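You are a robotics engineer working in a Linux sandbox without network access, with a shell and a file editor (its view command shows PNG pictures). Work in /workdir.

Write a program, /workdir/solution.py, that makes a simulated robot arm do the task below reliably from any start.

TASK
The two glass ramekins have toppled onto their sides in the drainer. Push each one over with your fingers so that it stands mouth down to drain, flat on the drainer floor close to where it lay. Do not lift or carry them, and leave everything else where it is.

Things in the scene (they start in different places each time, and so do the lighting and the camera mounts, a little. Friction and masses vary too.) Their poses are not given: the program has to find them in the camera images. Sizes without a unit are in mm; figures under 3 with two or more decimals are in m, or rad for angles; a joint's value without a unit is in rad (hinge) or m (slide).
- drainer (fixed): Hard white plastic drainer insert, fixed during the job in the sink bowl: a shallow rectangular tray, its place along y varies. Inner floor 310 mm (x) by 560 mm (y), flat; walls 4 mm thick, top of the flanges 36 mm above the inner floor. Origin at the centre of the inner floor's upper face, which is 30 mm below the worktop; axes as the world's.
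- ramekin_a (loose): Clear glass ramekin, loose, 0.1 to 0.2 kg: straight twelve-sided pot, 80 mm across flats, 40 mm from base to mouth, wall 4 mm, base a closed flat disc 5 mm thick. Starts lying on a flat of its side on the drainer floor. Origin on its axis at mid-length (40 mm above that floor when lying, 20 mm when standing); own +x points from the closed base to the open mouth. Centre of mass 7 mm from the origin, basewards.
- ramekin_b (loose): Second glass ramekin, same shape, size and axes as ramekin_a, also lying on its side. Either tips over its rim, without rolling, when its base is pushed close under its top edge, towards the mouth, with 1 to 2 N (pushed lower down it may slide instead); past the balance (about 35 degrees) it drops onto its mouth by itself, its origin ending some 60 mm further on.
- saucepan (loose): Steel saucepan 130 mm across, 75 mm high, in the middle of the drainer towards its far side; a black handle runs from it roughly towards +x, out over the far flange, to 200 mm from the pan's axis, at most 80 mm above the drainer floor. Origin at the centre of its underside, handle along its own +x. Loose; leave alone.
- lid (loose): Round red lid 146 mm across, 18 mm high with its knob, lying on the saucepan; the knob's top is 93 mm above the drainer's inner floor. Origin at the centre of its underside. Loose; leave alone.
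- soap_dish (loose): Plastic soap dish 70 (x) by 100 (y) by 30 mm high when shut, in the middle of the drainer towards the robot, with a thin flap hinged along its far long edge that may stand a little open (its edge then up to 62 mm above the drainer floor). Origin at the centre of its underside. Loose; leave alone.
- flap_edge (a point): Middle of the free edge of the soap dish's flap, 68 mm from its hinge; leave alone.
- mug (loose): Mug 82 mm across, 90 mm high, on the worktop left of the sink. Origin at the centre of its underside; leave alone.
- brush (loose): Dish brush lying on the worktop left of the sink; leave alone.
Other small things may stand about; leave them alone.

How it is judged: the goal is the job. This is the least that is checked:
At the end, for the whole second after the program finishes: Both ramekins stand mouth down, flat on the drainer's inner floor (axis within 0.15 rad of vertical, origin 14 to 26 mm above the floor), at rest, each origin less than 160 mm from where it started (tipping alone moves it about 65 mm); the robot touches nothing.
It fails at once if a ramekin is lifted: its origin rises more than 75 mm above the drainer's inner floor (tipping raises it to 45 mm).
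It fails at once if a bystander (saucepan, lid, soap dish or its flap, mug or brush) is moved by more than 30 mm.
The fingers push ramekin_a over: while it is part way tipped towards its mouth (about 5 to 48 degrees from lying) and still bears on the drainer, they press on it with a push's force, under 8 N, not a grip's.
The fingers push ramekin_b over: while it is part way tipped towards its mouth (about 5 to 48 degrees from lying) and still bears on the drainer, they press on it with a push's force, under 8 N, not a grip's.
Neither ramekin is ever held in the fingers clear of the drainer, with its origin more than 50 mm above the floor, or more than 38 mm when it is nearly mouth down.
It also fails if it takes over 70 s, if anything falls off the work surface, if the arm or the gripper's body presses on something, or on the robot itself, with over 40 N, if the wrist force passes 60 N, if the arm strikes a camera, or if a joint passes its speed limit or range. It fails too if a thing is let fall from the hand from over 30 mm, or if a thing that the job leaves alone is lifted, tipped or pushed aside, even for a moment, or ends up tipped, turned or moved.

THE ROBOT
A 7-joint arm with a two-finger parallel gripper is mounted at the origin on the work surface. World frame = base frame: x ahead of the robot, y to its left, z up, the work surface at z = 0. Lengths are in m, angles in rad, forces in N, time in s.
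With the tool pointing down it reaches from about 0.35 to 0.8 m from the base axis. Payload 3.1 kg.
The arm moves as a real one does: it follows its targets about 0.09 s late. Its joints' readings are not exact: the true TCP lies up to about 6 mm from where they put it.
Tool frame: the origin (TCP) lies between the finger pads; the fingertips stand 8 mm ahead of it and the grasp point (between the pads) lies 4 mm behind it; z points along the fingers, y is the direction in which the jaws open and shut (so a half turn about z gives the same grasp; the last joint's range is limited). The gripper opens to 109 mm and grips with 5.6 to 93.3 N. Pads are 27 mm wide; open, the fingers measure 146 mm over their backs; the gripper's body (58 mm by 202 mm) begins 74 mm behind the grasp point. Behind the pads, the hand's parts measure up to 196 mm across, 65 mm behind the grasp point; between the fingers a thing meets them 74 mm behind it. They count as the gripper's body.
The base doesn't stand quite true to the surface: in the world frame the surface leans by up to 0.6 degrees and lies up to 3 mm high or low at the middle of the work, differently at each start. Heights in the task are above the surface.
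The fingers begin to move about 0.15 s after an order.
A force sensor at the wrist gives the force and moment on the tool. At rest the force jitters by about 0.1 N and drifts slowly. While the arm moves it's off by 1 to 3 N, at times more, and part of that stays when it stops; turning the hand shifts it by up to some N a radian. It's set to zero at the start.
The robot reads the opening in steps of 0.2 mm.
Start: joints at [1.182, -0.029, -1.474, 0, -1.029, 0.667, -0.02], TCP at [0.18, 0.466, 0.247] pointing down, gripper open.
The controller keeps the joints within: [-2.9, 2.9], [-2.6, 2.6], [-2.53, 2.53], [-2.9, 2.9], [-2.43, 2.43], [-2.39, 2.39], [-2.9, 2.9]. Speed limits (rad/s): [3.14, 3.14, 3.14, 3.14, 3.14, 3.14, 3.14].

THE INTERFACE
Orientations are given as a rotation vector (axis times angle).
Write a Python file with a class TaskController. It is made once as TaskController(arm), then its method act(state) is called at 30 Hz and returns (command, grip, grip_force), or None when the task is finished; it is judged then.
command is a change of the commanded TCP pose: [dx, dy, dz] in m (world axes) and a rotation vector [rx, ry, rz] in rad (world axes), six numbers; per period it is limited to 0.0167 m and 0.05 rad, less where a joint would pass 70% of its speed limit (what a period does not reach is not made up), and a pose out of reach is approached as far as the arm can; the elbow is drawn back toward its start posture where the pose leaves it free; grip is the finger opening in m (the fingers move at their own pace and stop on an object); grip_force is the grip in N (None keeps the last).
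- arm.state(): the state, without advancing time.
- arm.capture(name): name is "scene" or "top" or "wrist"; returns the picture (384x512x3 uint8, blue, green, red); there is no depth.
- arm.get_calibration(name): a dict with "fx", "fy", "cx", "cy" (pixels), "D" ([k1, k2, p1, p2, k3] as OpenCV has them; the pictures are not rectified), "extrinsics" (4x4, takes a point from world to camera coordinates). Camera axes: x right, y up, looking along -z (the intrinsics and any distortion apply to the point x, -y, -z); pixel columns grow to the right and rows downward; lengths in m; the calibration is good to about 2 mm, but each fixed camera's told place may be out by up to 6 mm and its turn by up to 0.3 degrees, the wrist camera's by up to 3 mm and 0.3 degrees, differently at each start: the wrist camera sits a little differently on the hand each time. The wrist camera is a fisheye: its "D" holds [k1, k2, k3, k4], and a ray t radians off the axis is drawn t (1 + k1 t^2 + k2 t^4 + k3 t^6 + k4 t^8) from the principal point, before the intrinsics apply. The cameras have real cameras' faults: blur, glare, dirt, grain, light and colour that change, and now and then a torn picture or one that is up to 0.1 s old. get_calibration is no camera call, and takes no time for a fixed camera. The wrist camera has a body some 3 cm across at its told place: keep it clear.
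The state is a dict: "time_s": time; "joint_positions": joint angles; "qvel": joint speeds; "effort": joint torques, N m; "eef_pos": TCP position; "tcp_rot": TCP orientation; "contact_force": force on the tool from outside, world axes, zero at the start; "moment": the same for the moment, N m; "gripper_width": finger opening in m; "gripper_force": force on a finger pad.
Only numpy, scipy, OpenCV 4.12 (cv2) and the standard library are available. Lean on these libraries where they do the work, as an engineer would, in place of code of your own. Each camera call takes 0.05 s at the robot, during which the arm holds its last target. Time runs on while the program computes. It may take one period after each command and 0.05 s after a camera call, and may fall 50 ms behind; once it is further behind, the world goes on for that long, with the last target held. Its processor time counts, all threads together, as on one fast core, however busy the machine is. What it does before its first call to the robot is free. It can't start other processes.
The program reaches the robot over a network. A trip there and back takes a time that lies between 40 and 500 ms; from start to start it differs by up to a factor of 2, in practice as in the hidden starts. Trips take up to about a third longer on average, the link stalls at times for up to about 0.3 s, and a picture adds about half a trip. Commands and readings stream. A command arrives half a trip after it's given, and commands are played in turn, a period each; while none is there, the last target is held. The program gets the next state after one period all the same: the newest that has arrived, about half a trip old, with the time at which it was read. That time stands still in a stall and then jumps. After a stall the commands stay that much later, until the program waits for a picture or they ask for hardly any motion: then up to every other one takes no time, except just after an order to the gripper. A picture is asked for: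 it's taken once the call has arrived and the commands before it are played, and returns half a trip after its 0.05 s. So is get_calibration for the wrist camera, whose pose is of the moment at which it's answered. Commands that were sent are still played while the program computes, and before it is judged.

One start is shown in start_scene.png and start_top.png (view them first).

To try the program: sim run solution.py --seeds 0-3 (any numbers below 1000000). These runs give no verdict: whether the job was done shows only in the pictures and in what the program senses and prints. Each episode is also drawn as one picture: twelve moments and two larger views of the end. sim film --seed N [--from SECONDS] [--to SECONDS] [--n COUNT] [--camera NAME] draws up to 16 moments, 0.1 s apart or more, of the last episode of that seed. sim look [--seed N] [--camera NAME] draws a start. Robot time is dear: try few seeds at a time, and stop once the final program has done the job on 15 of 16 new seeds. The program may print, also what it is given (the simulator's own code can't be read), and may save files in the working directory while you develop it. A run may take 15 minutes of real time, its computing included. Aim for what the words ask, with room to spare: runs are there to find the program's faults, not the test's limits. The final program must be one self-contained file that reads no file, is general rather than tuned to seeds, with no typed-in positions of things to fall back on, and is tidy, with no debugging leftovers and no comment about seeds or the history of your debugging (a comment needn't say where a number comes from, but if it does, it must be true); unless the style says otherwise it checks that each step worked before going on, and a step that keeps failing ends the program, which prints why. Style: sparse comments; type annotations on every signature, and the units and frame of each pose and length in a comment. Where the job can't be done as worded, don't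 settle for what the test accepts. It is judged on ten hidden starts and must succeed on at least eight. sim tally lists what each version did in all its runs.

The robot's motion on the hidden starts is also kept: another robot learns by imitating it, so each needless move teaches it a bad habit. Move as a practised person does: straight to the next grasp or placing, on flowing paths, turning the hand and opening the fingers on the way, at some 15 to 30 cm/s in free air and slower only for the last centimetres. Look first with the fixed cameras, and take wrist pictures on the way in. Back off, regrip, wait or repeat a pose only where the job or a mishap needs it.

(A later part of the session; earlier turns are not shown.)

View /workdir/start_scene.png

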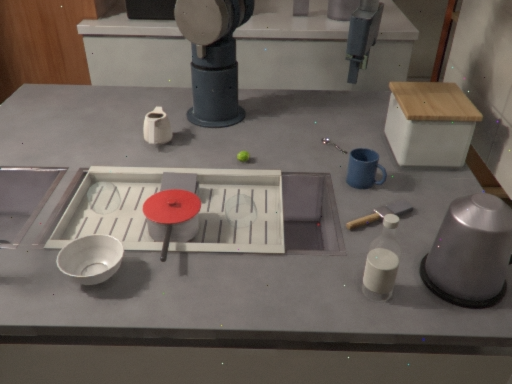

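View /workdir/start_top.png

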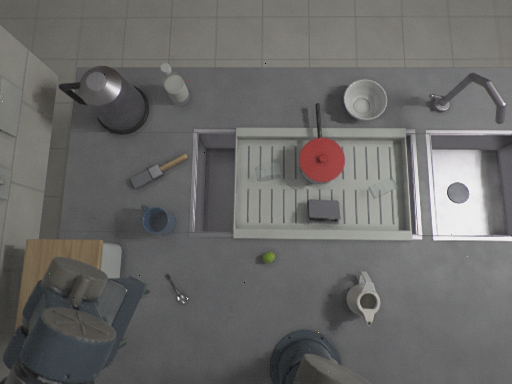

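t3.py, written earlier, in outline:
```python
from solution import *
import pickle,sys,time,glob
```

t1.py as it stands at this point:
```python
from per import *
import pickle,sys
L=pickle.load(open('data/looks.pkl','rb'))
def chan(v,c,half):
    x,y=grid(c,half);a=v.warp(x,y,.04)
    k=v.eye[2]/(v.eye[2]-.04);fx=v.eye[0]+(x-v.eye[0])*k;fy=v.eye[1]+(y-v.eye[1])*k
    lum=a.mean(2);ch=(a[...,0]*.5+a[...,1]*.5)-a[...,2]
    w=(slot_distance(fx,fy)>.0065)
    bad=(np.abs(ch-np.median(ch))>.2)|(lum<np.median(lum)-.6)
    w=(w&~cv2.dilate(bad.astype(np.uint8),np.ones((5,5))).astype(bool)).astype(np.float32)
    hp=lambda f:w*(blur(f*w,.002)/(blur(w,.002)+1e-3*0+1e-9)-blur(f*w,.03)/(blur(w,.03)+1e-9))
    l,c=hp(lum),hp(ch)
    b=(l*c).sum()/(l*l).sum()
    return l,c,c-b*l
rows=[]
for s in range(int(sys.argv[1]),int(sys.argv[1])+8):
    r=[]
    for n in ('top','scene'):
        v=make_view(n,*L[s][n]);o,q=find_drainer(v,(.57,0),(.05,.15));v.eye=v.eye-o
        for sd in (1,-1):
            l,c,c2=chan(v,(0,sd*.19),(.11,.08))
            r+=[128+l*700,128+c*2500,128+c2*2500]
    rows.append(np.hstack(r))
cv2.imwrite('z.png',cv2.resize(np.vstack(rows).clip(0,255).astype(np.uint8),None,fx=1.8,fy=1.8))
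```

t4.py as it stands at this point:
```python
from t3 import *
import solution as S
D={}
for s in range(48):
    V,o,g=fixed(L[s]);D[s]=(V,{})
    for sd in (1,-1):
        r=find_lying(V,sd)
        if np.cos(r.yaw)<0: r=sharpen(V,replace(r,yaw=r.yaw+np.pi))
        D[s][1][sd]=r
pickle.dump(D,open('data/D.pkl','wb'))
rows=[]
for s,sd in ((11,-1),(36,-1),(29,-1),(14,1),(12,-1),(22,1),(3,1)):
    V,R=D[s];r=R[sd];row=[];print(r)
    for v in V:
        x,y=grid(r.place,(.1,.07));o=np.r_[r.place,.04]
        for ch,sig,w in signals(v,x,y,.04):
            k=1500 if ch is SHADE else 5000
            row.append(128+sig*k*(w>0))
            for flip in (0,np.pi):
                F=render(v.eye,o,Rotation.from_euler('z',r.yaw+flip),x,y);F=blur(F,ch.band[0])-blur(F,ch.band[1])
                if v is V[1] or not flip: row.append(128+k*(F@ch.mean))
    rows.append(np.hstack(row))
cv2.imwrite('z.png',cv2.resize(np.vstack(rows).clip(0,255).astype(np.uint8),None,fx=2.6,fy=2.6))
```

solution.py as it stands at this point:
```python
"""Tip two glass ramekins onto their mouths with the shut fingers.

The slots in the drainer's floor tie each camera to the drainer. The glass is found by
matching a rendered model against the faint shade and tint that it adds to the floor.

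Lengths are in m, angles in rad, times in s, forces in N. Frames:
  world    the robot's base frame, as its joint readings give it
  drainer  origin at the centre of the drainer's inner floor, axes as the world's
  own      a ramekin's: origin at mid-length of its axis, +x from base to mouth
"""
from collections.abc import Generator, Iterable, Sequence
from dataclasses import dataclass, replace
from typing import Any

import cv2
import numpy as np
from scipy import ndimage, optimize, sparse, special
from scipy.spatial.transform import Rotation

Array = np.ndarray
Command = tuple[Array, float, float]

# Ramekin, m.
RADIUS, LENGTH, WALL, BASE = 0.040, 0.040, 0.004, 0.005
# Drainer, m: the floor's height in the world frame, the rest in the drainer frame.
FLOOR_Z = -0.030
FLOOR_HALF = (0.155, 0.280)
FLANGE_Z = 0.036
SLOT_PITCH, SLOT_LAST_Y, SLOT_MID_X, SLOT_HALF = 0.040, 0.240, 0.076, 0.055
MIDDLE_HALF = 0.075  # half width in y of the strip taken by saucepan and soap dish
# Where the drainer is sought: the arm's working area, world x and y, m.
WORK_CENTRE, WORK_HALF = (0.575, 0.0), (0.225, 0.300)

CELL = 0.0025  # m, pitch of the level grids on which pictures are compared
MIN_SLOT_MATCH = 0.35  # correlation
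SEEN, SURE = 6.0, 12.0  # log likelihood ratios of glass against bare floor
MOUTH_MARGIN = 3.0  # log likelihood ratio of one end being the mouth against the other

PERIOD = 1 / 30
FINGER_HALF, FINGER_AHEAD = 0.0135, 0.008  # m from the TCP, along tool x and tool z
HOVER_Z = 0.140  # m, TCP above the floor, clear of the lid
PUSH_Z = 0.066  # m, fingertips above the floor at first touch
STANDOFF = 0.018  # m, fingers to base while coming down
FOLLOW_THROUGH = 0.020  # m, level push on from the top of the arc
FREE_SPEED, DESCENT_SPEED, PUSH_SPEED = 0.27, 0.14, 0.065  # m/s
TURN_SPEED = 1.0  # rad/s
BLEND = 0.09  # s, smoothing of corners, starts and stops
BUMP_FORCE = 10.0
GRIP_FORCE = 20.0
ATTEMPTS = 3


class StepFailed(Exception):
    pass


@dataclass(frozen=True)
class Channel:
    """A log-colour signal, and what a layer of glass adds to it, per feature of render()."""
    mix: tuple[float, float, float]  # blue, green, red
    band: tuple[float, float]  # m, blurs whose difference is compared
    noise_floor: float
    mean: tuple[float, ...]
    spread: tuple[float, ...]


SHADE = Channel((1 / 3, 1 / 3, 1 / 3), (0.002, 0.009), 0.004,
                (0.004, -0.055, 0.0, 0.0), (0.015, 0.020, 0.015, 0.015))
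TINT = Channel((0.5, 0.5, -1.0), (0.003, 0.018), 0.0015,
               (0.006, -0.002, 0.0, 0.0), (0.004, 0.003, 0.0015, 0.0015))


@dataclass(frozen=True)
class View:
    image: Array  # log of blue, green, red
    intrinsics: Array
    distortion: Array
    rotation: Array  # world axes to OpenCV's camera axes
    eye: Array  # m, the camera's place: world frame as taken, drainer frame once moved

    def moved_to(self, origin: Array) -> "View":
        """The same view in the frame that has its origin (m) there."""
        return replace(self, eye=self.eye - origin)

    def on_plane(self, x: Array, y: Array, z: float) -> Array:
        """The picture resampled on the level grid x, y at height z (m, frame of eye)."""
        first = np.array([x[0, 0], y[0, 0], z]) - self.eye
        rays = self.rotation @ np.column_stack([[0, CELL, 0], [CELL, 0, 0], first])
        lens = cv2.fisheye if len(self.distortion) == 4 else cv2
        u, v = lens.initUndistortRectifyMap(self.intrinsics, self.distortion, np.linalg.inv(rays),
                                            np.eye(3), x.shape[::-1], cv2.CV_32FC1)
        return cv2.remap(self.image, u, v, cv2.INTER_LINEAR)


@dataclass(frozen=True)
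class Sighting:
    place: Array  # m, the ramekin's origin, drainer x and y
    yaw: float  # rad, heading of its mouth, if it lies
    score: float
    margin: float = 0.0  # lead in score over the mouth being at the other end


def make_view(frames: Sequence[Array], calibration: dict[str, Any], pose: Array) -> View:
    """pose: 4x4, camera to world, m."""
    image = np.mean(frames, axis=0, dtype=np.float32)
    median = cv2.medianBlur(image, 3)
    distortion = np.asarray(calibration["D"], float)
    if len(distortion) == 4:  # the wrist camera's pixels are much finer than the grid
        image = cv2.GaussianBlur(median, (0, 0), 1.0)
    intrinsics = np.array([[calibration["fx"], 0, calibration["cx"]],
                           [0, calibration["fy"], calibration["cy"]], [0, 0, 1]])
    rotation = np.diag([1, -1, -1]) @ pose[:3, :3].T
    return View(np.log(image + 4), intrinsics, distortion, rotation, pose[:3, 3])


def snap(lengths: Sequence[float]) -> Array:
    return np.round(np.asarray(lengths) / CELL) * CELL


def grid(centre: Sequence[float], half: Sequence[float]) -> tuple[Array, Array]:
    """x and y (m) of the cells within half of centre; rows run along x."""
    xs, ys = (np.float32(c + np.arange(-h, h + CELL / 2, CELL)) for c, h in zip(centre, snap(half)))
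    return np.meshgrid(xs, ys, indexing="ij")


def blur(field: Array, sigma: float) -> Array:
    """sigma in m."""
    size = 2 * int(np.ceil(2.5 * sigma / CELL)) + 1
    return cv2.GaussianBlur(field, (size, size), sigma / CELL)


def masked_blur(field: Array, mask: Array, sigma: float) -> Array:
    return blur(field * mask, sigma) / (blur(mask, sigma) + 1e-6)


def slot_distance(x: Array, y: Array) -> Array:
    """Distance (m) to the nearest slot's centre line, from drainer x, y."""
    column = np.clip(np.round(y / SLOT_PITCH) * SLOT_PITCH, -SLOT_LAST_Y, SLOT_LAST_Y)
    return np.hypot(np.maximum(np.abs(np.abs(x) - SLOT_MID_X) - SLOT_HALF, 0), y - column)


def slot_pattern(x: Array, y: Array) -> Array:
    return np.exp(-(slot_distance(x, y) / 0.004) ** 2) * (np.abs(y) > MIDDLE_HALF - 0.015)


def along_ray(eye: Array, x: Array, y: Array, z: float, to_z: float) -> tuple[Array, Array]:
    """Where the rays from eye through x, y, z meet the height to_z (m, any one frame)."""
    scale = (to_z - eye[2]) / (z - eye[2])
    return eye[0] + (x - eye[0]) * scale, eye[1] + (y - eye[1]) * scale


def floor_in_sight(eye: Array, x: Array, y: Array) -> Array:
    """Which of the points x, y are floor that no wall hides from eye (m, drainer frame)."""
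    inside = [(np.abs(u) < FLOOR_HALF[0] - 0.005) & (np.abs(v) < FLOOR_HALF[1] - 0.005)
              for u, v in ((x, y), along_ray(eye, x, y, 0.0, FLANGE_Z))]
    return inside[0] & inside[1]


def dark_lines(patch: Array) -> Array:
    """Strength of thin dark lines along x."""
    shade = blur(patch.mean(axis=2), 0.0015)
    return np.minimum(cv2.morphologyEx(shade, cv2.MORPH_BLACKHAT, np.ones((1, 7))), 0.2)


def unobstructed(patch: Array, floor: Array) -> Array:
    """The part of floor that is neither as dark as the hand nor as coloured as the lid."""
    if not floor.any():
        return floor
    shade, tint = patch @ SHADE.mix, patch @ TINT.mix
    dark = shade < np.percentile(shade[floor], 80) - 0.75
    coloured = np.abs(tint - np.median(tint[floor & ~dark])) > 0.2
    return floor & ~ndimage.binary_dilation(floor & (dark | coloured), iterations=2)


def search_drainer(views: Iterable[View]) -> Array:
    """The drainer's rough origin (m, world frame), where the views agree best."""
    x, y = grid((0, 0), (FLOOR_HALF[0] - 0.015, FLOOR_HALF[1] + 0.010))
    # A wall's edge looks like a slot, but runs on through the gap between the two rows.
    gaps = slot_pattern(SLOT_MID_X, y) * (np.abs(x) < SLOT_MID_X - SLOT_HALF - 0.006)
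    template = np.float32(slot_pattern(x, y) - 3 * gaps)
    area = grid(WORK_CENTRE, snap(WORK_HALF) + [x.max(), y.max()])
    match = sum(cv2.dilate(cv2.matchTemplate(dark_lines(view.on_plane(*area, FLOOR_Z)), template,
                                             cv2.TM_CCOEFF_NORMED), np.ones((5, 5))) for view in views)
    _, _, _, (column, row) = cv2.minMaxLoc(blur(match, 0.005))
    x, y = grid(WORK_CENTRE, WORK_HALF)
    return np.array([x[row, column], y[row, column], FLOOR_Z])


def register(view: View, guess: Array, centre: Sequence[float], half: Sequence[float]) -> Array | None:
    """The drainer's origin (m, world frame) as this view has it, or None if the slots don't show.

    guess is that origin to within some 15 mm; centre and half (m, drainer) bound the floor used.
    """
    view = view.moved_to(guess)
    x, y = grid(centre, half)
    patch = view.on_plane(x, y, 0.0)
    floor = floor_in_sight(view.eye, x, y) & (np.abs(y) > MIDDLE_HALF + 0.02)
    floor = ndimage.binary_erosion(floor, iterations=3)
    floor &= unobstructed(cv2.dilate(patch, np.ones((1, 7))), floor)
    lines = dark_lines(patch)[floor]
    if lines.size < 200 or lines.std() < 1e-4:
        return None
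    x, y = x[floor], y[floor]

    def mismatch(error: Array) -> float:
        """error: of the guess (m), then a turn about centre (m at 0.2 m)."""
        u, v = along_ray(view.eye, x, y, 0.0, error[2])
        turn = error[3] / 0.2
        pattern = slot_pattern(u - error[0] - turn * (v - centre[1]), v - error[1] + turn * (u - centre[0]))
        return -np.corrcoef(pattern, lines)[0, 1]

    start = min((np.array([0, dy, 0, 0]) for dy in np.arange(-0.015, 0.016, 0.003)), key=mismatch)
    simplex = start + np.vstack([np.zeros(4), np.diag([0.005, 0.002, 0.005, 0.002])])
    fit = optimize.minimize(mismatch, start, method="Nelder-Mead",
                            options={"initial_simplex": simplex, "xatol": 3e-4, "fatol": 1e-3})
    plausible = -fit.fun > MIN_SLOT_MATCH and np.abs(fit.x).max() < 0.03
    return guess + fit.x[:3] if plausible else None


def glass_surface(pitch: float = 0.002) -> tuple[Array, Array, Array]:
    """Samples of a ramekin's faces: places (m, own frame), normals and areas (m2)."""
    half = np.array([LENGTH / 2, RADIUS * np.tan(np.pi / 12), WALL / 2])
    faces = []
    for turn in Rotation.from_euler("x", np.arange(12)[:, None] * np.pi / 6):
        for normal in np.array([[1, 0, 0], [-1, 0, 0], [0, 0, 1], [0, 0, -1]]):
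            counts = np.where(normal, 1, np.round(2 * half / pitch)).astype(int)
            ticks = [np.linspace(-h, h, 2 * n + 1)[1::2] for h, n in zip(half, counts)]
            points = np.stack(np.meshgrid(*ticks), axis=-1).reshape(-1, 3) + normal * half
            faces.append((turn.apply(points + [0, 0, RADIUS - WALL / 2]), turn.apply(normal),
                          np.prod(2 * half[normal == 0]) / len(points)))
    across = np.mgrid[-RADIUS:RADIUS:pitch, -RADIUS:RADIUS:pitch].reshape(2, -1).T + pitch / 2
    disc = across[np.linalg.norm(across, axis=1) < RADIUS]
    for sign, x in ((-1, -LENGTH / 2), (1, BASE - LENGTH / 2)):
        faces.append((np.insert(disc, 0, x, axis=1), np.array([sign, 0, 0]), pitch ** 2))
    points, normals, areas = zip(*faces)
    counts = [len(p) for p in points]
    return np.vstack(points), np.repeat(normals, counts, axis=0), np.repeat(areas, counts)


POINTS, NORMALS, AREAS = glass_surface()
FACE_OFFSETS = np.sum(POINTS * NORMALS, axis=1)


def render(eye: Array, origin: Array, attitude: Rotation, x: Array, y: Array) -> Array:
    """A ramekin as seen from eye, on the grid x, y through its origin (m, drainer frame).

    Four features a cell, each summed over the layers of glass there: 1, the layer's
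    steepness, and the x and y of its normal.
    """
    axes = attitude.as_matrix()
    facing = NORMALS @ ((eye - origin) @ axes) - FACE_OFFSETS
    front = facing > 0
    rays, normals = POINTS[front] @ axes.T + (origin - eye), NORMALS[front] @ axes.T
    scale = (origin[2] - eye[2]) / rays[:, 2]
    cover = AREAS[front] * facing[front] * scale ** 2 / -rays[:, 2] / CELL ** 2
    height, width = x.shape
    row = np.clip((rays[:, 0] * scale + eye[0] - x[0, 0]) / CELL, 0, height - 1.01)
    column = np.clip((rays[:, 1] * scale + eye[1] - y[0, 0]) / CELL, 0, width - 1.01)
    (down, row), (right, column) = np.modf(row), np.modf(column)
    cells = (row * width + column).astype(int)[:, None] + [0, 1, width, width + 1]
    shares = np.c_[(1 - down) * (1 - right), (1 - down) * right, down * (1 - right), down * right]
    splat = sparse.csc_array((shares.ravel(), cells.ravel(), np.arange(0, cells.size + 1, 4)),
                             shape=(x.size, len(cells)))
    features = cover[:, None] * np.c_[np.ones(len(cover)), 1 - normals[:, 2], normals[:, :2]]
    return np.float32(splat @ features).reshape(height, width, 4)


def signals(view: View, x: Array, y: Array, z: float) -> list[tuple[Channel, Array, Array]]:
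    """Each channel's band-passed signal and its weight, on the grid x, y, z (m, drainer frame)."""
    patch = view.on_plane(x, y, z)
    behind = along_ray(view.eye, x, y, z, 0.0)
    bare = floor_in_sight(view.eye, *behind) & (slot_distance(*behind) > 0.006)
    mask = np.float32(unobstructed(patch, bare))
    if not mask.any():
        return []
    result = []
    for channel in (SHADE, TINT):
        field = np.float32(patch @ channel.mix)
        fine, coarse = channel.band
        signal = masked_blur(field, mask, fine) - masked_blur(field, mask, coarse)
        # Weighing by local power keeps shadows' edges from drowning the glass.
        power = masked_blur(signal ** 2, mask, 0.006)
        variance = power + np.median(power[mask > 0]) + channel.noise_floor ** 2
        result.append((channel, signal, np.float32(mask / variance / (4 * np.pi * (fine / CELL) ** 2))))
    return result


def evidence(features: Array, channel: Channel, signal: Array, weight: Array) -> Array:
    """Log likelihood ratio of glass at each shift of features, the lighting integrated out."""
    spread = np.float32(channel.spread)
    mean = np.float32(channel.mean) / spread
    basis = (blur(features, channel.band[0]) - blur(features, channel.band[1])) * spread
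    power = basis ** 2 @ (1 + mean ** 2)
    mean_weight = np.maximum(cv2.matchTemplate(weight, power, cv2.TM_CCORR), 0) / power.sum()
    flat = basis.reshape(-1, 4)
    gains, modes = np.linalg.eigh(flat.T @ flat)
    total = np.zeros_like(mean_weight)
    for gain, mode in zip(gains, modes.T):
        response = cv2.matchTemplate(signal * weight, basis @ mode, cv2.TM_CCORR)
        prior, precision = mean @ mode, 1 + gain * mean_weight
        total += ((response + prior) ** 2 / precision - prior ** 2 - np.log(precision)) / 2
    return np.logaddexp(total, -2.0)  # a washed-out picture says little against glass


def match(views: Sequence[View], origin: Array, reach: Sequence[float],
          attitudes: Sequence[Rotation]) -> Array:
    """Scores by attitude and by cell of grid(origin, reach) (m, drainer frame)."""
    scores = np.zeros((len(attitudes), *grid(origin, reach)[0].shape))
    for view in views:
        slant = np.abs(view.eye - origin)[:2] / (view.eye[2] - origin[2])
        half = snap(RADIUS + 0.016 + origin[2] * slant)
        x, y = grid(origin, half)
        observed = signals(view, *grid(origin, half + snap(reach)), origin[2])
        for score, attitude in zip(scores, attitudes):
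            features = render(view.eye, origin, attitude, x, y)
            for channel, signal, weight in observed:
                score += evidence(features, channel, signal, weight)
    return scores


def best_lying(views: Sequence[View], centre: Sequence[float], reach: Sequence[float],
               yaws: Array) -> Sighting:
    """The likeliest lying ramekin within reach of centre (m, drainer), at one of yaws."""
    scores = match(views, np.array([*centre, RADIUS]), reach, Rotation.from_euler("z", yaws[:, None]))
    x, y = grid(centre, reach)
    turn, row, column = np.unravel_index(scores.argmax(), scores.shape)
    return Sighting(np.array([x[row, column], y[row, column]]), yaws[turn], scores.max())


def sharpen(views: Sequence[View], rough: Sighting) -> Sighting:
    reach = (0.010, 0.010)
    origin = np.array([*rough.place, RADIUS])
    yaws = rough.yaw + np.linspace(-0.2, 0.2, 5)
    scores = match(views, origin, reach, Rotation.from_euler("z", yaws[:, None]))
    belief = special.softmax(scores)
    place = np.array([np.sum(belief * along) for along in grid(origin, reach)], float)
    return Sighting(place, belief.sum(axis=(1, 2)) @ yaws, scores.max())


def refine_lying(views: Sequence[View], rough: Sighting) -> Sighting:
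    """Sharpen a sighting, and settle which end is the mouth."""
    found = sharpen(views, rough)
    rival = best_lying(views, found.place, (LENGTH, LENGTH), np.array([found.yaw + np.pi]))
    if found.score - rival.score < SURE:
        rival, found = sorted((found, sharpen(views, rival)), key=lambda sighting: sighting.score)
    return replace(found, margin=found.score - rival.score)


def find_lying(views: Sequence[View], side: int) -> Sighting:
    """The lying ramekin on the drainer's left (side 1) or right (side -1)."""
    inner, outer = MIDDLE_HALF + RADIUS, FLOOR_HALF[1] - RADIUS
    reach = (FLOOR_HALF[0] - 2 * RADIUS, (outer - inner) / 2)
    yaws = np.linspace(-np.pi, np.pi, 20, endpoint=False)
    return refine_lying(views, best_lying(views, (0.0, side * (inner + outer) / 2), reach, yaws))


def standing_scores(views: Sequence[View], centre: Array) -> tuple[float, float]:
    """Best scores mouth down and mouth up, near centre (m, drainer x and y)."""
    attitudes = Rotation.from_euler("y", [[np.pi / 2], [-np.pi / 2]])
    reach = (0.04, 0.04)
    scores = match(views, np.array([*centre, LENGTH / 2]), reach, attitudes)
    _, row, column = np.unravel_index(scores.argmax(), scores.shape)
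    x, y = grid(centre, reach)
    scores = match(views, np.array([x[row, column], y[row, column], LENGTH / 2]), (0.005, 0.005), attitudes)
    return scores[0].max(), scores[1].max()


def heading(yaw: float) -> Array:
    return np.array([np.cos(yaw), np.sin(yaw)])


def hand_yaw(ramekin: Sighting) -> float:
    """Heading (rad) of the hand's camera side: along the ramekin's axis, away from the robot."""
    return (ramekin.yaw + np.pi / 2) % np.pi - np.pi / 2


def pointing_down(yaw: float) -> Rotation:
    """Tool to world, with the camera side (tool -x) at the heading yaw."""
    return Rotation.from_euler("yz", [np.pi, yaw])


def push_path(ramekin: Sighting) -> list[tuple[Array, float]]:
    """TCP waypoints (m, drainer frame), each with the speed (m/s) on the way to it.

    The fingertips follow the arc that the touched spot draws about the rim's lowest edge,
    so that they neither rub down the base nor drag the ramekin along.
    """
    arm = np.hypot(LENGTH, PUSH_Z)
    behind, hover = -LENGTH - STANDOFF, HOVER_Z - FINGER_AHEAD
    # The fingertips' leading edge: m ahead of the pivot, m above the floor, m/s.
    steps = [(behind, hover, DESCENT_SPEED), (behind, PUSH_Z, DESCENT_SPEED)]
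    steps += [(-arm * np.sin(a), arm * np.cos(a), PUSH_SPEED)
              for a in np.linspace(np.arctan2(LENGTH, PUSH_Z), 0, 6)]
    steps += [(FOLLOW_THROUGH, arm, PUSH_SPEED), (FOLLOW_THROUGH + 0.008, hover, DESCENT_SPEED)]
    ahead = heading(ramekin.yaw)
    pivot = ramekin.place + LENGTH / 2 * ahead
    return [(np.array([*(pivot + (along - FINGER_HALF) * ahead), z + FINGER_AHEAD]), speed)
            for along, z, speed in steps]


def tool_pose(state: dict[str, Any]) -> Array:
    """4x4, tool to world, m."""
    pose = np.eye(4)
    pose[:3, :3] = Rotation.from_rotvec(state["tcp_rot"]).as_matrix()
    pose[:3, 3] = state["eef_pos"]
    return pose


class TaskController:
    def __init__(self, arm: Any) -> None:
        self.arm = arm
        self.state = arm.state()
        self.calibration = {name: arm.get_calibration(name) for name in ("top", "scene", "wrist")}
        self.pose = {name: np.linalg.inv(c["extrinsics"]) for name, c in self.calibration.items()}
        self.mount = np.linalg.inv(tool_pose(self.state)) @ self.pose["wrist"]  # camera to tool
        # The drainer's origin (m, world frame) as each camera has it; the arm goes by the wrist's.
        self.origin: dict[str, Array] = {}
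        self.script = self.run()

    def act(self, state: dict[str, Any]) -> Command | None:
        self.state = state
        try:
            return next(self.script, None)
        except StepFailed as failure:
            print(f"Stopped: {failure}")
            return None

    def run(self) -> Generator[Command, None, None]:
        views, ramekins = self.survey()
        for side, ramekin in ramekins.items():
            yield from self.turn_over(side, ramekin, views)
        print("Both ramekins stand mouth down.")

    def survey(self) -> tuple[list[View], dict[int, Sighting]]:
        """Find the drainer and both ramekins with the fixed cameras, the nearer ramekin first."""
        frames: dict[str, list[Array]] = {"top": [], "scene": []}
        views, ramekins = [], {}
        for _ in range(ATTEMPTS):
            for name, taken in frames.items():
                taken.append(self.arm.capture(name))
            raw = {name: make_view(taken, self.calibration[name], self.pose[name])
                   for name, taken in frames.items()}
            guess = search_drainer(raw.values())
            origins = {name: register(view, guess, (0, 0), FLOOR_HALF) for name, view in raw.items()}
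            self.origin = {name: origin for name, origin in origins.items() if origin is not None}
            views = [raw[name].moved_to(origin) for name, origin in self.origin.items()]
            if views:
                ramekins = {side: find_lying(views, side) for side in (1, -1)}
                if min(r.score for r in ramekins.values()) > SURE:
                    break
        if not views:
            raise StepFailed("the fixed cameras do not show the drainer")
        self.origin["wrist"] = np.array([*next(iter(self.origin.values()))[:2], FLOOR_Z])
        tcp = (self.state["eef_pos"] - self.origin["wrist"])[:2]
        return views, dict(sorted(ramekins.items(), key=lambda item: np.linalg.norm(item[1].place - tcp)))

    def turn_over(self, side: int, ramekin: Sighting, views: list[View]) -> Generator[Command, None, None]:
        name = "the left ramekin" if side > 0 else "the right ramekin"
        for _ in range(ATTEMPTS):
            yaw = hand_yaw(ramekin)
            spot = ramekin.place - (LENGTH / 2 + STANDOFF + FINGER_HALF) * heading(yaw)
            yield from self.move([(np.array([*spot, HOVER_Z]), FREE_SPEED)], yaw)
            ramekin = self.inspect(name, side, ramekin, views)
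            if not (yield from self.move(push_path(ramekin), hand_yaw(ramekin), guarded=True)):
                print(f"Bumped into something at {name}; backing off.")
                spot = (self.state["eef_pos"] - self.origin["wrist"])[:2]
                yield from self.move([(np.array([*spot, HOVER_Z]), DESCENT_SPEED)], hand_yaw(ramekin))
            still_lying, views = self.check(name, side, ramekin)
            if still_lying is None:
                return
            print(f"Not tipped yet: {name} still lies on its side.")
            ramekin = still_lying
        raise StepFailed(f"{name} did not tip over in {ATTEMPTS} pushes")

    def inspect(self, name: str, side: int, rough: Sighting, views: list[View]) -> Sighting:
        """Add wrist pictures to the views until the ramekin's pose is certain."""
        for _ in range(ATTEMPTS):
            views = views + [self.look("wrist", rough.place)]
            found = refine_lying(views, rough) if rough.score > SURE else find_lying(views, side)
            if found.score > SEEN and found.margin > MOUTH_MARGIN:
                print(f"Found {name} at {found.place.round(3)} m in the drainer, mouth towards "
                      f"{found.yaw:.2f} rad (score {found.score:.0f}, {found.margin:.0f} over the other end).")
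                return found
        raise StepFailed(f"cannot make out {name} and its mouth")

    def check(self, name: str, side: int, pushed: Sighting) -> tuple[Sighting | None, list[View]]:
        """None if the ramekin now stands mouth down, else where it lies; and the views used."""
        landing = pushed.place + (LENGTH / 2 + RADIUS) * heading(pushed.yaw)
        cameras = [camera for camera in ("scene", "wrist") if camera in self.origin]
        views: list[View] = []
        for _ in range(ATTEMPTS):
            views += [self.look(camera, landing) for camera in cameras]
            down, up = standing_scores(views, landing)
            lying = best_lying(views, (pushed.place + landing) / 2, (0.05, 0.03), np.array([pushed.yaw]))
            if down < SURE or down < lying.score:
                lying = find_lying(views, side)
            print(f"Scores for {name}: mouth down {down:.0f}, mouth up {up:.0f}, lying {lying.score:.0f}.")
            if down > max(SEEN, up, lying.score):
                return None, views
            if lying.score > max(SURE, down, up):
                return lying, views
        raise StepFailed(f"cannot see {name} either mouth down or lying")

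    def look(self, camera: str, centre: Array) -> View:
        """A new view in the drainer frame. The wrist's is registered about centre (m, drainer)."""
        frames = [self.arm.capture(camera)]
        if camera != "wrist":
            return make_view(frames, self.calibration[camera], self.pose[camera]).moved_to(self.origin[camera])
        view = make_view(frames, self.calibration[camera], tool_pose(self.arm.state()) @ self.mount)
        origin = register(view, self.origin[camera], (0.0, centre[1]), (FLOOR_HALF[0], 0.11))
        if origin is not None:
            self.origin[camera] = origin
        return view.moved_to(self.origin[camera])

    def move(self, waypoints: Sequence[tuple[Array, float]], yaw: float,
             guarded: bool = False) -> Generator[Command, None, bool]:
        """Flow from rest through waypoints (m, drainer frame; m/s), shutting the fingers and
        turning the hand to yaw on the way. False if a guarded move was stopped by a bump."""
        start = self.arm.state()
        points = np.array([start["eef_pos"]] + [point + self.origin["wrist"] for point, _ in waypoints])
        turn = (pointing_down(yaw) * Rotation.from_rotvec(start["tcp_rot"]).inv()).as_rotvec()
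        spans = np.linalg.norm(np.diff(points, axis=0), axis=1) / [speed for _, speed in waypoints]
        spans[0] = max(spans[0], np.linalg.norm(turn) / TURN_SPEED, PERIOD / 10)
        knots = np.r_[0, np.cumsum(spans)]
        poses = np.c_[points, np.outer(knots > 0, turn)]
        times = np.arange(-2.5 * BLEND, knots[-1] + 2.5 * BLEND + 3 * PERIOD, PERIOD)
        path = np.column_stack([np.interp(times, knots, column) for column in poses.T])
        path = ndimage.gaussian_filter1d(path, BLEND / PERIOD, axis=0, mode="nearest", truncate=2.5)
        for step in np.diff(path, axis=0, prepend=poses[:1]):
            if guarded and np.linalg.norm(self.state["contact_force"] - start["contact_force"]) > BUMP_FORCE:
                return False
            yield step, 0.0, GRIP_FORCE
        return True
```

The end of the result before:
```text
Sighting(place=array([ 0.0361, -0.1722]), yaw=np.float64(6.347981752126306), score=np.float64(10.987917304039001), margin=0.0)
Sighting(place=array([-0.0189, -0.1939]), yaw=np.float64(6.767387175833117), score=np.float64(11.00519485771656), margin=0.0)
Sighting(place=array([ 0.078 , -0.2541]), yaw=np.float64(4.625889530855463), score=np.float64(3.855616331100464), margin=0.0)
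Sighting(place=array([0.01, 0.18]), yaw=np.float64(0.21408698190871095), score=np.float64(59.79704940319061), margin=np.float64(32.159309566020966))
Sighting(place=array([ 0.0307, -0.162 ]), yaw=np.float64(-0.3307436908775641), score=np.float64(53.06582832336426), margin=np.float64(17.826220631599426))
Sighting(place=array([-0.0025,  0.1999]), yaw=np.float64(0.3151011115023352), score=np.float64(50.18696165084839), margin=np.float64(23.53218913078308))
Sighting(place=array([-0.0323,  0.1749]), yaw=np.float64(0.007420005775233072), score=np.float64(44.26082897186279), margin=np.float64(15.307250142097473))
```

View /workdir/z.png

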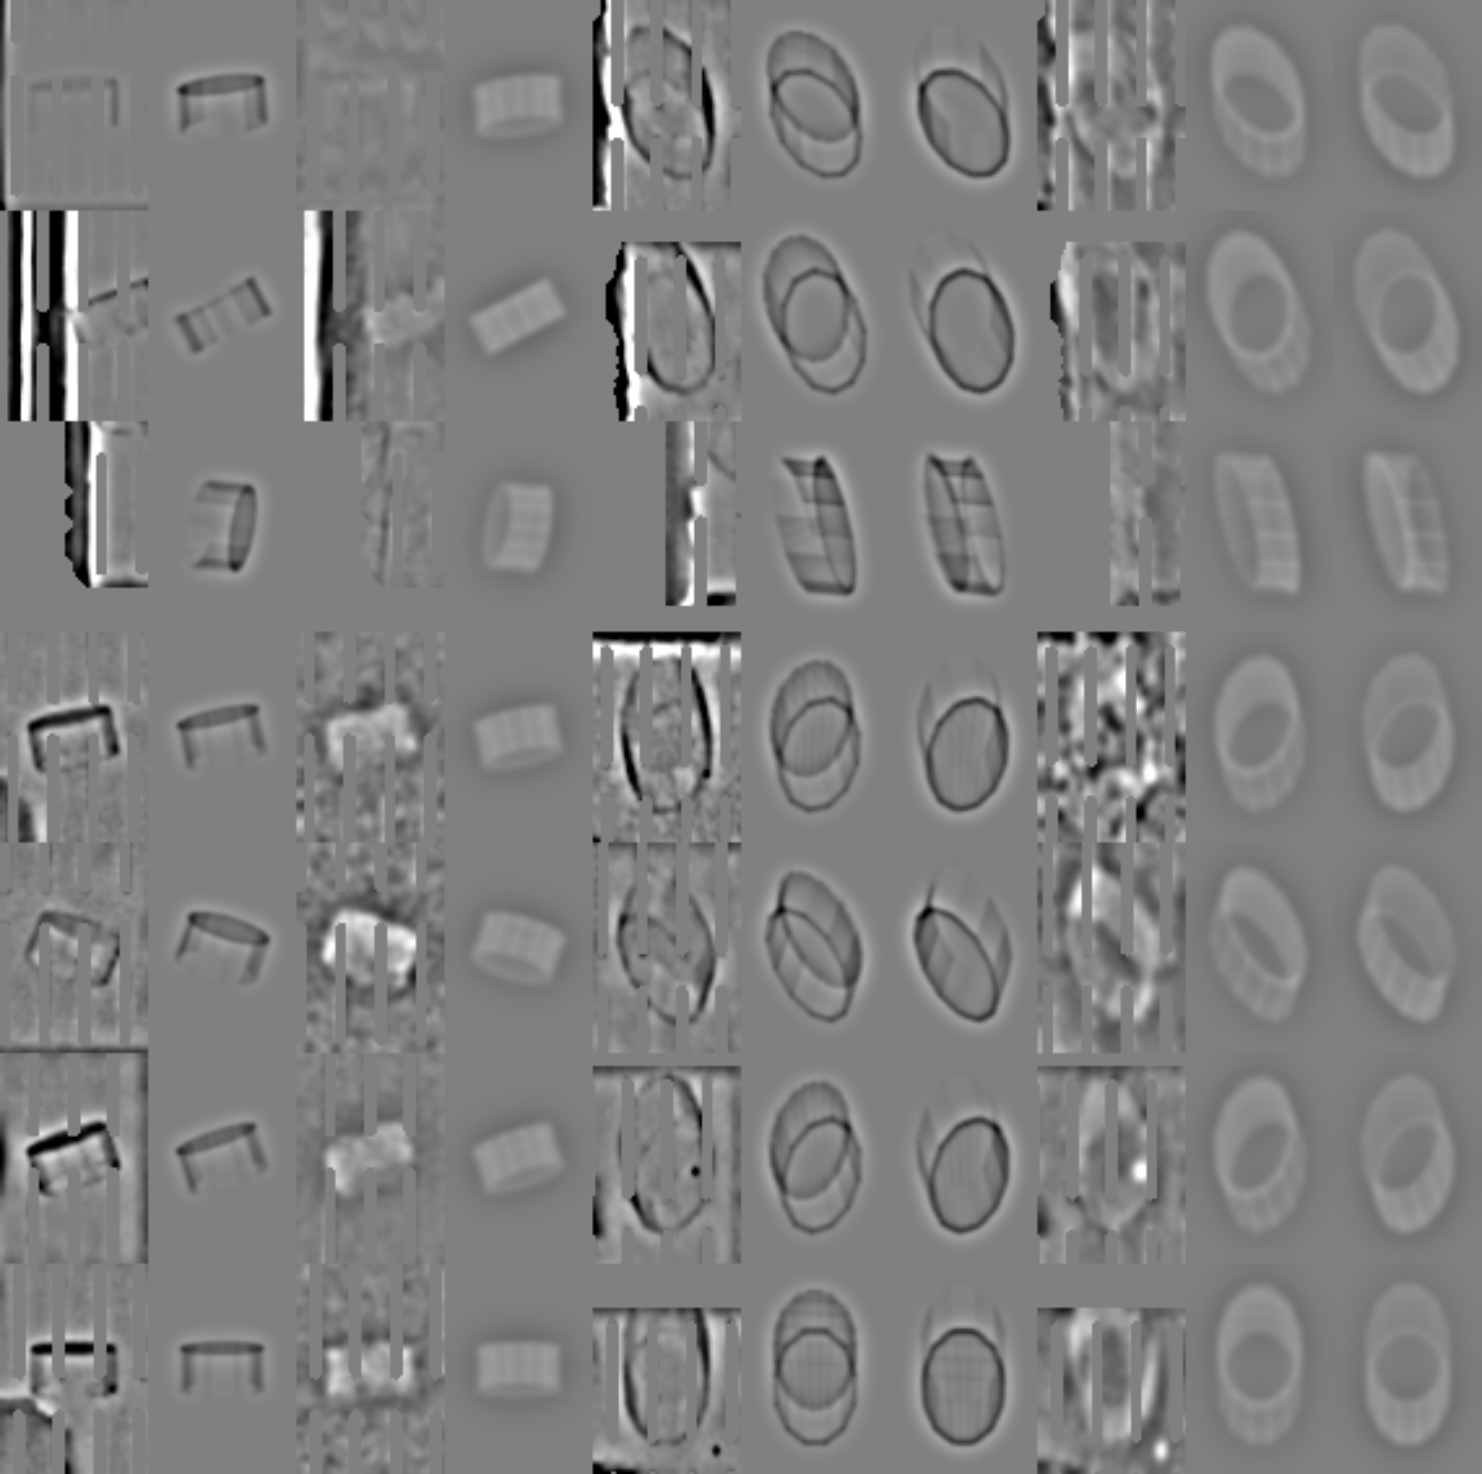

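```bash
cd /workdir; python3 - <<'E'
import pickle,numpy as np
L=pickle.load(open('data/looks.pkl','rb'))
k=L[36]['top'][0];T=np.linalg.inv(k['extrinsics']);T[1,3]-=.04;k['extrinsics']=np.linalg.inv(T)
pickle.dump(L,open('data/looks.pkl','wb'))
s=open('solution.py').read()
s=s.replace("""    features = cover[:, None] * np.c_[np.ones(len(cover)), 1 - normals[:, 2], normals[:, :2]]
    return np.float32(splat @ features).reshape(height, width, 4)""","""    grazing = 1 - facing[front] / np.linalg.norm(rays, axis=1)
    features = cover[:, None] * np.c_[np.ones(len(cover)), 1 - normals[:, 2], grazing, normals[:, 1]]
    return np.float32(splat @ features).reshape(height, width, 4)""")
s=s.replace("""1, the layer's
    steepness, and the x and y of its normal.""","""1, how far the layer
    is turned from facing up, how far from facing the eye, and the y of its normal.""")
open('solution.py','w').write(s)
E
OMP_NUM_THREADS=1 python3 t4.py >/dev/null; cat > t5.py <<'E'
from t3 import *
D=pickle.load(open('data/D.pkl','rb'))
B={}
for s,(V,R) in D.items():
  for sd,r in R.items():
    if r.score<15: continue
    for n,v in zip(('top','scene'),V):
        x,y=grid(r.place,(.11,.07));o=np.r_[r.place,.04]
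        F0=render(v.eye,o,Rotation.from_euler('z',r.yaw),x,y)
        for c,(ch,sig,w) in enumerate(signals(v,x,y,.04)):
            F=(blur(F0,ch.band[0])-blur(F0,ch.band[1])).reshape(-1,4);ww=w.reshape(-1,1)
            G=F.T@(F*ww);b=(F*ww).T@sig.ravel()
            B.setdefault((n,c),[]).append((G,b))
for c in (0,1):
  for n in (['top'],['scene'],['top','scene']):
    items=sum((B[a,c] for a in n),[])
    mu=np.zeros(4);S=np.eye(4)*.03**2
    for it in range(300):
        C=[np.linalg.inv(G+np.linalg.inv(S)) for G,b in items];m=np.array([Ci@(b+np.linalg.solve(S,mu)) for Ci,(G,b) in zip(C,items)])
        mu=m.mean(0);S=np.cov(m.T)+np.mean(C,0)
    print(c,n,mu,np.sqrt(np.diag(S)),m.std(0))
E
OMP_NUM_THREADS=1 python3 t5.py
```

```text
0 ['top'] [ 0.0044 -0.1265  0.0408 -0.0118] [0.0079 0.0722 0.0674 0.0131] [0.0065 0.0588 0.0532 0.0105]
0 ['scene'] [ 0.0416 -0.0448 -0.0783 -0.019 ] [0.0112 0.011  0.0232 0.0069] [0.0083 0.0082 0.0187 0.0047]
0 ['top', 'scene'] [ 0.0221 -0.0379 -0.0652 -0.0167] [0.0151 0.0094 0.0184 0.006 ] [0.0124 0.0068 0.0148 0.0044]
1 ['top'] [ 0.0055 -0.0125  0.0152 -0.0008] [0.0024 0.0041 0.0054 0.0007] [0.0021 0.0032 0.0046 0.0004]
1 ['scene'] [ 0.0046 -0.0035  0.0034 -0.0026] [0.0011 0.0005 0.004  0.0013] [0.0008 0.0003 0.0034 0.0009]
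1 ['top', 'scene'] [ 0.0051 -0.0039  0.0047 -0.0023] [0.0023 0.0006 0.0021 0.0009] [0.002  0.0004 0.0018 0.0007]
```

```bash
cd /workdir; python3 - <<'E'
s=open('solution.py').read()
a=s.index('SHADE = Channel');b=s.index('@dataclass(frozen=True)\nclass View')
s=s[:a]+'''SHADE = Channel((1 / 3, 1 / 3, 1 / 3), (0.002, 0.009), 0.002,
                (0.020, -0.040, -0.055, -0.008), (0.020, 0.015, 0.025, 0.015))
TINT = Channel((0.5, 0.5, -1.0), (0.003, 0.018), 0.001,
               (0.005, -0.004, 0.005, -0.001), (0.003, 0.001, 0.003, 0.0015))
CONTRASTS = np.float32([1.0, 0.35])  # of the glass in a well exposed picture and in a washed-out one


'''+s[b:]
a=s.index('    total = np.zeros_like(mean_weight)');b=s.index('def match(')
s=s[:a]+'''    contrast = CONTRASTS[:, None, None]
    total = np.zeros((len(CONTRASTS), *mean_weight.shape), np.float32)
    for gain, mode in zip(gains, modes.T):
        response = contrast * cv2.matchTemplate(signal * weight, basis @ mode, cv2.TM_CCORR)
        prior, precision = mean @ mode, 1 + contrast ** 2 * gain * mean_weight
        total += ((response + prior) ** 2 / precision - prior ** 2 - np.log(precision)) / 2
    # A picture may also be so washed out that it shows no glass at all.
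    return np.logaddexp(np.logaddexp(total[0], total[1] - 1.0), -2.0)


'''+s[b:]
open('solution.py','w').write(s)
E
cat > t6.py <<'E'
from t3 import *
import solution as S
from multiprocessing import Pool
D=pickle.load(open('data/D.pkl','rb'))
def one(s):
    V,R=D[s];out=[]
    for sd,r in R.items():
        row=[]
        for vs in (V,V[:1],V[1:]):
            f=find_lying(vs,sd);row.append([np.linalg.norm(f.place-r.place)*1e3,np.degrees((f.yaw-r.yaw+np.pi)%(2*np.pi)-np.pi),f.score,f.margin])
        out.append(row)
    return out
def ev(tag,verbose=False):
    with Pool(4) as p: A=np.array(sum(p.map(one,range(48)),[]))
    for k,n in enumerate(('both','top','scene')):
        a=A[:,k];pos=a[:,0]<8;ok=pos&(abs(a[:,1])<15)
        print(tag,n,'pos',pos.sum(),'ok',ok.sum(),'score',np.percentile(a[ok,2],[0,5,50]).round(),'margin',np.percentile(a[ok,3],[0,5,50]).round(1),'bad:',[(i//2,*a[i].round().tolist()) for i in np.nonzero(~ok)[0].tolist()][:9])
if __name__=='__main__': ev('base')
E
export OMP_NUM_THREADS=1 OPENBLAS_NUM_THREADS=1; python3 t4.py; python3 t6.py
```

```text
Sighting(place=array([ 0.0362, -0.1725]), yaw=np.float64(0.03847994285829593), score=np.float64(18.989536821842194), margin=np.float64(3.6136338114738464))
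Sighting(place=array([-0.0199, -0.1927]), yaw=np.float64(0.3325452701833541), score=np.float64(27.437673330307007), margin=np.float64(5.465143442153931))
Sighting(place=array([-0.0381, -0.189 ]), yaw=np.float64(-0.10553307162231984), score=np.float64(7.755801022052765), margin=np.float64(6.565798103809357))
Sighting(place=array([0.0101, 0.18  ]), yaw=np.float64(0.21407614044232118), score=np.float64(61.12658715248108), margin=np.float64(29.082101464271545))
Sighting(place=array([ 0.0307, -0.1623]), yaw=np.float64(-0.32425872021057256), score=np.float64(53.32382392883301), margin=np.float64(16.96706372499466))
Sighting(place=array([-0.0025,  0.1999]), yaw=np.float64(0.315404605263587), score=np.float64(56.00149154663086), margin=np.float64(24.177923679351807))
Sighting(place=array([-0.0316,  0.1749]), yaw=np.float64(0.013024628853953772), score=np.float64(47.107927322387695), margin=np.float64(13.402248620986938))
base both pos 96 ok 96 score [ 8. 19. 39.] margin [ 3.6  7.  15.9] bad: []
base top pos 96 ok 96 score [ 8. 12. 26.] margin [ 4.9  7.8 14.1] bad: []
base scene pos 92 ok 51 score [ 5.  6. 19.] margin [0.1 0.4 1.3] bad: [(0, 3.0, -178.0, 14.0, 1.0), (1, 2.0, -176.0, 13.0, 1.0), (3, 3.0, -176.0, 12.0, 1.0), (5, 2.0, -175.0, 13.0, 2.0), (6, 4.0, -169.0, 18.0, 0.0), (6, 4.0, -174.0, 22.0, 2.0), (7, 1.0, -179.0, 22.0, 0.0), (7, 3.0, -179.0, 22.0, 2.0), (8, 61.0, 52.0, 4.0, 4.0)]
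```

```bash
cd /workdir; cat > tr.py <<'E'
import pickle,glob,sys,numpy as np
np.set_printoptions(precision=4,suppress=True,linewidth=200)
d=pickle.load(open(sorted(glob.glob('data/r_*'))[int(sys.argv[1])],'rb'))
p=d['tr'][0][0]['eef_pos'].copy()
for i,(s,r) in enumerate(d['tr']):
    if r is None: break
    p=p+r[0][:3]
    if int(sys.argv[2])<=i<int(sys.argv[3]): print(i,round(s['time_s'],2),s['eef_pos'],p,round(np.linalg.norm(r[0][:3])*30,3),s['contact_force'].round(1))
for n,im,s in d['log']: print(n,round(s['time_s'],2),s['eef_pos'],s['qvel'].round(3))
E
python3 tr.py 1 55 145
```

```text
55 3.19 [0.4523 0.2809 0.1358] [0.4976 0.2462 0.1104] 0.046 [-2.7 -0.9 -2.1]
56 3.23 [0.4593 0.2763 0.1329] [0.4982 0.2458 0.1101] 0.025 [-2.2 -0.2 -1.8]
57 3.27 [0.4681 0.2706 0.1293] [0.4985 0.2456 0.11  ] 0.012 [-3.3 -0.1 -1.6]
58 3.3 [0.4748 0.2662 0.1266] [0.4987 0.2455 0.11  ] 0.005 [-3.4  0.1 -1.3]
59 3.33 [0.4811 0.262  0.1239] [0.4987 0.2455 0.11  ] 0.001 [-4.  -0.8 -2.1]
60 3.36 [0.4853 0.259  0.1221] [0.4987 0.2455 0.11  ] 0.0 [-4.7 -1.2 -1.1]
61 3.4 [0.4909 0.2547 0.1193] [0.4987 0.2455 0.11  ] 0.0 [-2.2 -2.2 -1. ]
62 3.43 [0.4941 0.2521 0.1177] [0.4987 0.2455 0.11  ] 0.0 [-2.3 -1.9 -0.7]
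63 3.96 [0.5016 0.2521 0.1199] [0.4987 0.2454 0.1099] 0.001 [-4.6 -0.  -0.7]
64 3.99 [0.5017 0.2522 0.12  ] [0.4988 0.2453 0.1099] 0.003 [-4.6 -0.1 -0.6]
65 4.03 [0.5018 0.2522 0.12  ] [0.4989 0.2452 0.1098] 0.008 [-4.8 -0.2 -0.6]
66 4.05 [0.5018 0.2522 0.1201] [0.4992 0.2448 0.1096] 0.015 [-4.5  0.1 -0.6]
67 4.08 [0.5019 0.2523 0.1201] [0.4997 0.2442 0.1091] 0.026 [-4.4 -0.1 -0.4]
68 4.12 [0.5019 0.2523 0.1201] [0.5004 0.2434 0.1084] 0.04 [-4.5 -0.2 -0.7]
69 4.15 [0.5019 0.2522 0.1201] [0.5014 0.2423 0.1072] 0.056 [-4.3 -0.1 -0.6]
70 4.19 [0.5019 0.2523 0.1201] [0.5025 0.241  0.1055] 0.072 [-4.5 -0.1 -0.6]
71 4.22 [0.5019 0.2523 0.1202] [0.5036 0.2396 0.1032] 0.086 [-4.4 -0.1 -0.9]
72 4.25 [0.5019 0.2523 0.1202] [0.5046 0.2384 0.1003] 0.099 [-4.5 -0.3 -0.8]
73 4.29 [0.502  0.2523 0.1203] [0.5054 0.2375 0.0969] 0.11 [-4.4  0.1 -0.8]
74 4.32 [0.5021 0.2523 0.1205] [0.506  0.2368 0.093 ] 0.12 [-4.6  0.1 -0.6]
75 4.36 [0.5027 0.252  0.1207] [0.5063 0.2363 0.0888] 0.128 [-4.6  0.4  0.4]
76 4.39 [0.5036 0.2515 0.1206] [0.5065 0.2361 0.0843] 0.134 [-4.6 -0.1  0.6]
77 4.42 [0.5043 0.2509 0.1202] [0.5066 0.236  0.0797] 0.137 [-4.8 -0.6  0.7]
78 4.46 [0.5052 0.2501 0.1194] [0.5067 0.2359 0.0751] 0.139 [-5.1  0.2  0.7]
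79 4.49 [0.5064 0.2491 0.118 ] [0.5067 0.2359 0.0705] 0.14 [-4.8  1.   1.2]
80 4.53 [0.5079 0.2476 0.1159] [0.5067 0.2359 0.0658] 0.139 [-2.8  0.5  1.3]
81 4.54 [0.5086 0.2468 0.1145] [0.5068 0.2359 0.0613] 0.137 [-3.2 -0.1  1.6]
82 4.59 [0.51   0.2442 0.1093] [0.5069 0.2359 0.0569] 0.132 [-3.1 -1.2  1.5]
83 4.62 [0.5102 0.2428 0.105 ] [0.5071 0.2359 0.0527] 0.124 [-2.6 -1.3  0.5]
84 4.65 [0.5103 0.242  0.1016] [0.5076 0.2359 0.049 ] 0.113 [-3.  -2.   0.4]
85 4.69 [0.5107 0.2416 0.0958] [0.5082 0.236  0.0458] 0.098 [-2.8 -1.9 -1.1]
86 4.72 [0.5107 0.2415 0.0922] [0.5092 0.236  0.0433] 0.081 [-3.2 -1.2 -0.2]
87 4.76 [0.5104 0.2416 0.0862] [0.5106 0.236  0.0415] 0.068 [-3.4 -1.1 -0.2]
88 4.78 [0.5102 0.2417 0.0826] [0.5122 0.236  0.0402] 0.06 [-4.1 -0.8 -0.6]
89 4.83 [0.5097 0.2417 0.0766] [0.514  0.236  0.0395] 0.059 [-4.3  0.4 -1. ]
90 4.86 [0.5096 0.2416 0.072 ] [0.516  0.2361 0.0392] 0.06 [-4.1  0.3 -0.3]
91 4.89 [0.5097 0.2415 0.0676] [0.518  0.2361 0.0391] 0.062 [-4.  -0.7 -1. ]
92 4.92 [0.5098 0.2416 0.0634] [0.5201 0.2361 0.0392] 0.063 [-4.7 -0.3 -1.4]
93 4.94 [0.5098 0.2417 0.0614] [0.5222 0.2361 0.0395] 0.063 [-4.4 -0.5 -0.5]
94 4.99 [0.5102 0.2419 0.056 ] [0.5243 0.2362 0.0399] 0.063 [-5.1 -0.8 -0.3]
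95 5.03 [0.5107 0.242  0.0531] [0.5263 0.2362 0.0404] 0.063 [-4.8 -0.7 -0.8]
96 5.06 [0.5115 0.2421 0.0507] [0.5283 0.2362 0.0411] 0.064 [-5.4  0.1 -0.9]
97 5.08 [0.5122 0.2421 0.0493] [0.5303 0.2362 0.0419] 0.064 [-5.7  0.3 -1.2]
98 5.12 [0.5144 0.2421 0.0478] [0.5323 0.2363 0.0427] 0.064 [-4.9 -0.8 -1. ]
99 5.15 [0.5163 0.2423 0.0475] [0.5343 0.2363 0.0435] 0.065 [-4.6 -0.6 -0.9]
100 5.19 [0.5197 0.2426 0.0478] [0.5363 0.2363 0.0443] 0.065 [-4.3 -0.5  0.1]
101 5.22 [0.5226 0.2428 0.0485] [0.5383 0.2363 0.0451] 0.065 [-4.   0.6 -0.3]
102 5.26 [0.5254 0.243  0.0493] [0.5403 0.2364 0.0458] 0.065 [-3.7  0.9 -2. ]
103 5.28 [0.5271 0.2431 0.0499] [0.5424 0.2364 0.0464] 0.065 [-5.  -0.2 -0.3]
104 5.33 [0.5297 0.243  0.0507] [0.5445 0.2364 0.047 ] 0.065 [-5.5 -0.4  0.7]
105 5.36 [0.5315 0.243  0.0513] [0.5465 0.2364 0.0476] 0.065 [-5.  -0.7  0.1]
106 5.38 [0.5325 0.2429 0.0516] [0.5487 0.2365 0.0481] 0.065 [-5.2 -0.3 -0.9]
107 5.42 [0.5353 0.2428 0.0526] [0.5508 0.2365 0.0485] 0.065 [-5.  -0.5 -0.8]
108 5.46 [0.5373 0.2428 0.0534] [0.5529 0.2365 0.0488] 0.065 [-4.8 -0.3 -0.2]
109 5.49 [0.5393 0.2429 0.0543] [0.555  0.2365 0.0491] 0.065 [-4.3 -0.1 -0.5]
110 5.53 [0.5414 0.2429 0.055 ] [0.5572 0.2366 0.0494] 0.065 [-4.  -0.3  0.2]
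111 5.56 [0.5435 0.2429 0.0558] [0.5593 0.2366 0.0496] 0.065 [-3.3 -0.3 -0. ]
112 5.58 [0.545  0.2429 0.0563] [0.5615 0.2366 0.0497] 0.065 [-4.1  0.1 -0.5]
113 5.62 [0.5476 0.2429 0.0571] [0.5637 0.2366 0.0498] 0.065 [-5.   0.3 -0.3]
114 5.66 [0.5496 0.243  0.0576] [0.5658 0.2367 0.0499] 0.065 [-4.3 -0.2 -0.5]
115 5.69 [0.5517 0.243  0.058 ] [0.568  0.2367 0.05  ] 0.065 [-4.8 -0.4 -0.8]
116 5.72 [0.5537 0.243  0.0584] [0.5701 0.2367 0.05  ] 0.065 [-4.7 -0.  -0.7]
117 5.75 [0.5553 0.243  0.0587] [0.5723 0.2367 0.0501] 0.065 [-4.4  1.  -0.6]
118 5.79 [0.5578 0.243  0.059 ] [0.5744 0.2368 0.0502] 0.064 [-4.5 -0.1 -0.7]
119 5.83 [0.5599 0.243  0.0592] [0.5765 0.2368 0.0505] 0.063 [-4.7 -0.2 -0.4]
120 5.86 [0.5621 0.243  0.0593] [0.5785 0.2368 0.051 ] 0.062 [-4.3 -0.5 -0.1]
121 5.88 [0.5631 0.243  0.0594] [0.5804 0.2368 0.052 ] 0.063 [-4.6 -0.4 -0.3]
122 5.92 [0.5663 0.243  0.0596] [0.582  0.2369 0.0535] 0.068 [-5.   0.3 -1. ]
123 5.96 [0.5685 0.243  0.0596] [0.5835 0.2369 0.0556] 0.078 [-5.  -0.3 -0.8]
124 5.99 [0.5706 0.243  0.0596] [0.5847 0.2369 0.0585] 0.093 [-5.4 -0.9 -0.3]
125 6.03 [0.5727 0.243  0.0597] [0.5858 0.2369 0.0619] 0.108 [-4.2 -0.4 -0.4]
126 6.06 [0.5749 0.2431 0.0597] [0.5867 0.2369 0.0658] 0.121 [-3.9 -0.8  0.4]
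127 6.09 [0.5769 0.243  0.0597] [0.5875 0.2369 0.0701] 0.13 [-4.   0.2 -0.3]
128 6.12 [0.5784 0.243  0.0598] [0.5882 0.2369 0.0745] 0.135 [-4.   0.4 -0.6]
129 6.16 [0.5807 0.243  0.0601] [0.5889 0.2369 0.079 ] 0.137 [-3.5  0.1 -1.1]
130 6.18 [0.582  0.2429 0.0604] [0.5896 0.237  0.0835] 0.135 [-4.  -0.1 -0.7]
131 6.22 [0.5838 0.2427 0.0616] [0.5902 0.237  0.0878] 0.131 [-4.2  0.6 -0.9]
132 6.26 [0.585  0.2426 0.0631] [0.5908 0.237  0.0919] 0.122 [-4.2  0.3 -0.9]
133 6.29 [0.5863 0.2426 0.0655] [0.5913 0.237  0.0954] 0.109 [-4.1 -0.7 -1.9]
134 6.32 [0.5874 0.2427 0.0678] [0.5918 0.237  0.0985] 0.092 [-4.6 -0.3 -2.5]
135 6.36 [0.5892 0.243  0.0726] [0.5921 0.237  0.1008] 0.072 [-4.2  0.3 -1.5]
136 6.38 [0.5901 0.2431 0.0758] [0.5923 0.237  0.1025] 0.051 [-4.4  0.2 -1.3]
137 6.42 [0.5912 0.2432 0.0816] [0.5925 0.237  0.1036] 0.034 [-3.   0.7 -0.3]
138 6.46 [0.592  0.2433 0.0865] [0.5926 0.237  0.1043] 0.02 [-4.3 -0.4 -1.4]
139 6.48 [0.5926 0.2434 0.0903] [0.5927 0.237  0.1046] 0.01 [-4.4 -0.7 -1.4]
140 6.53 [0.5939 0.2437 0.0967] [0.5927 0.237  0.1048] 0.005 [-3.9 -0.7  0. ]
141 6.56 [0.595  0.2439 0.1015] [0.5927 0.237  0.1048] 0.002 [-4.4  0.6  0.7]
142 6.58 [0.5955 0.244  0.1037] [0.5927 0.237  0.1049] 0.0 [-5.1  0.3  1.2]
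143 6.62 [0.5968 0.2442 0.1094] [0.5927 0.237  0.1049] 0.0 [-3.5 -0.1  0.5]
144 6.66 [0.5974 0.2442 0.1123] [0.5927 0.237  0.1049] 0.0 [-4.3 -0.7  0.7]
top 0.39 [0.1769 0.4601 0.2366] [-0.    -0.003  0.003  0.     0.002 -0.001 -0.001]
scene 0.7 [0.1769 0.46   0.2365] [-0.     0.001 -0.003  0.    -0.     0.001 -0.   ]
wrist 3.76 [0.5014 0.2519 0.1196] [ 0.007 -0.001  0.001 -0.     0.001  0.003 -0.   ]
scene 7.01 [0.596  0.2434 0.1153] [ 0.     0.004 -0.005 -0.    -0.002  0.002 -0.001]
wrist 7.33 [0.5956 0.2432 0.1147] [ 0.001  0.003  0.001 -0.001  0.001 -0.001 -0.   ]
wrist 9.67 [ 0.5256 -0.1294  0.1117] [ 0.008  0.006  0.005  0.005  0.001  0.001 -0.   ]
scene 12.77 [ 0.6111 -0.1377  0.1122] [-0.001  0.005 -0.006  0.001 -0.004  0.002  0.   ]
wrist 13.07 [ 0.6107 -0.1376  0.1117] [-0.001  0.003  0.001  0.    -0.     0.001  0.   ]
```

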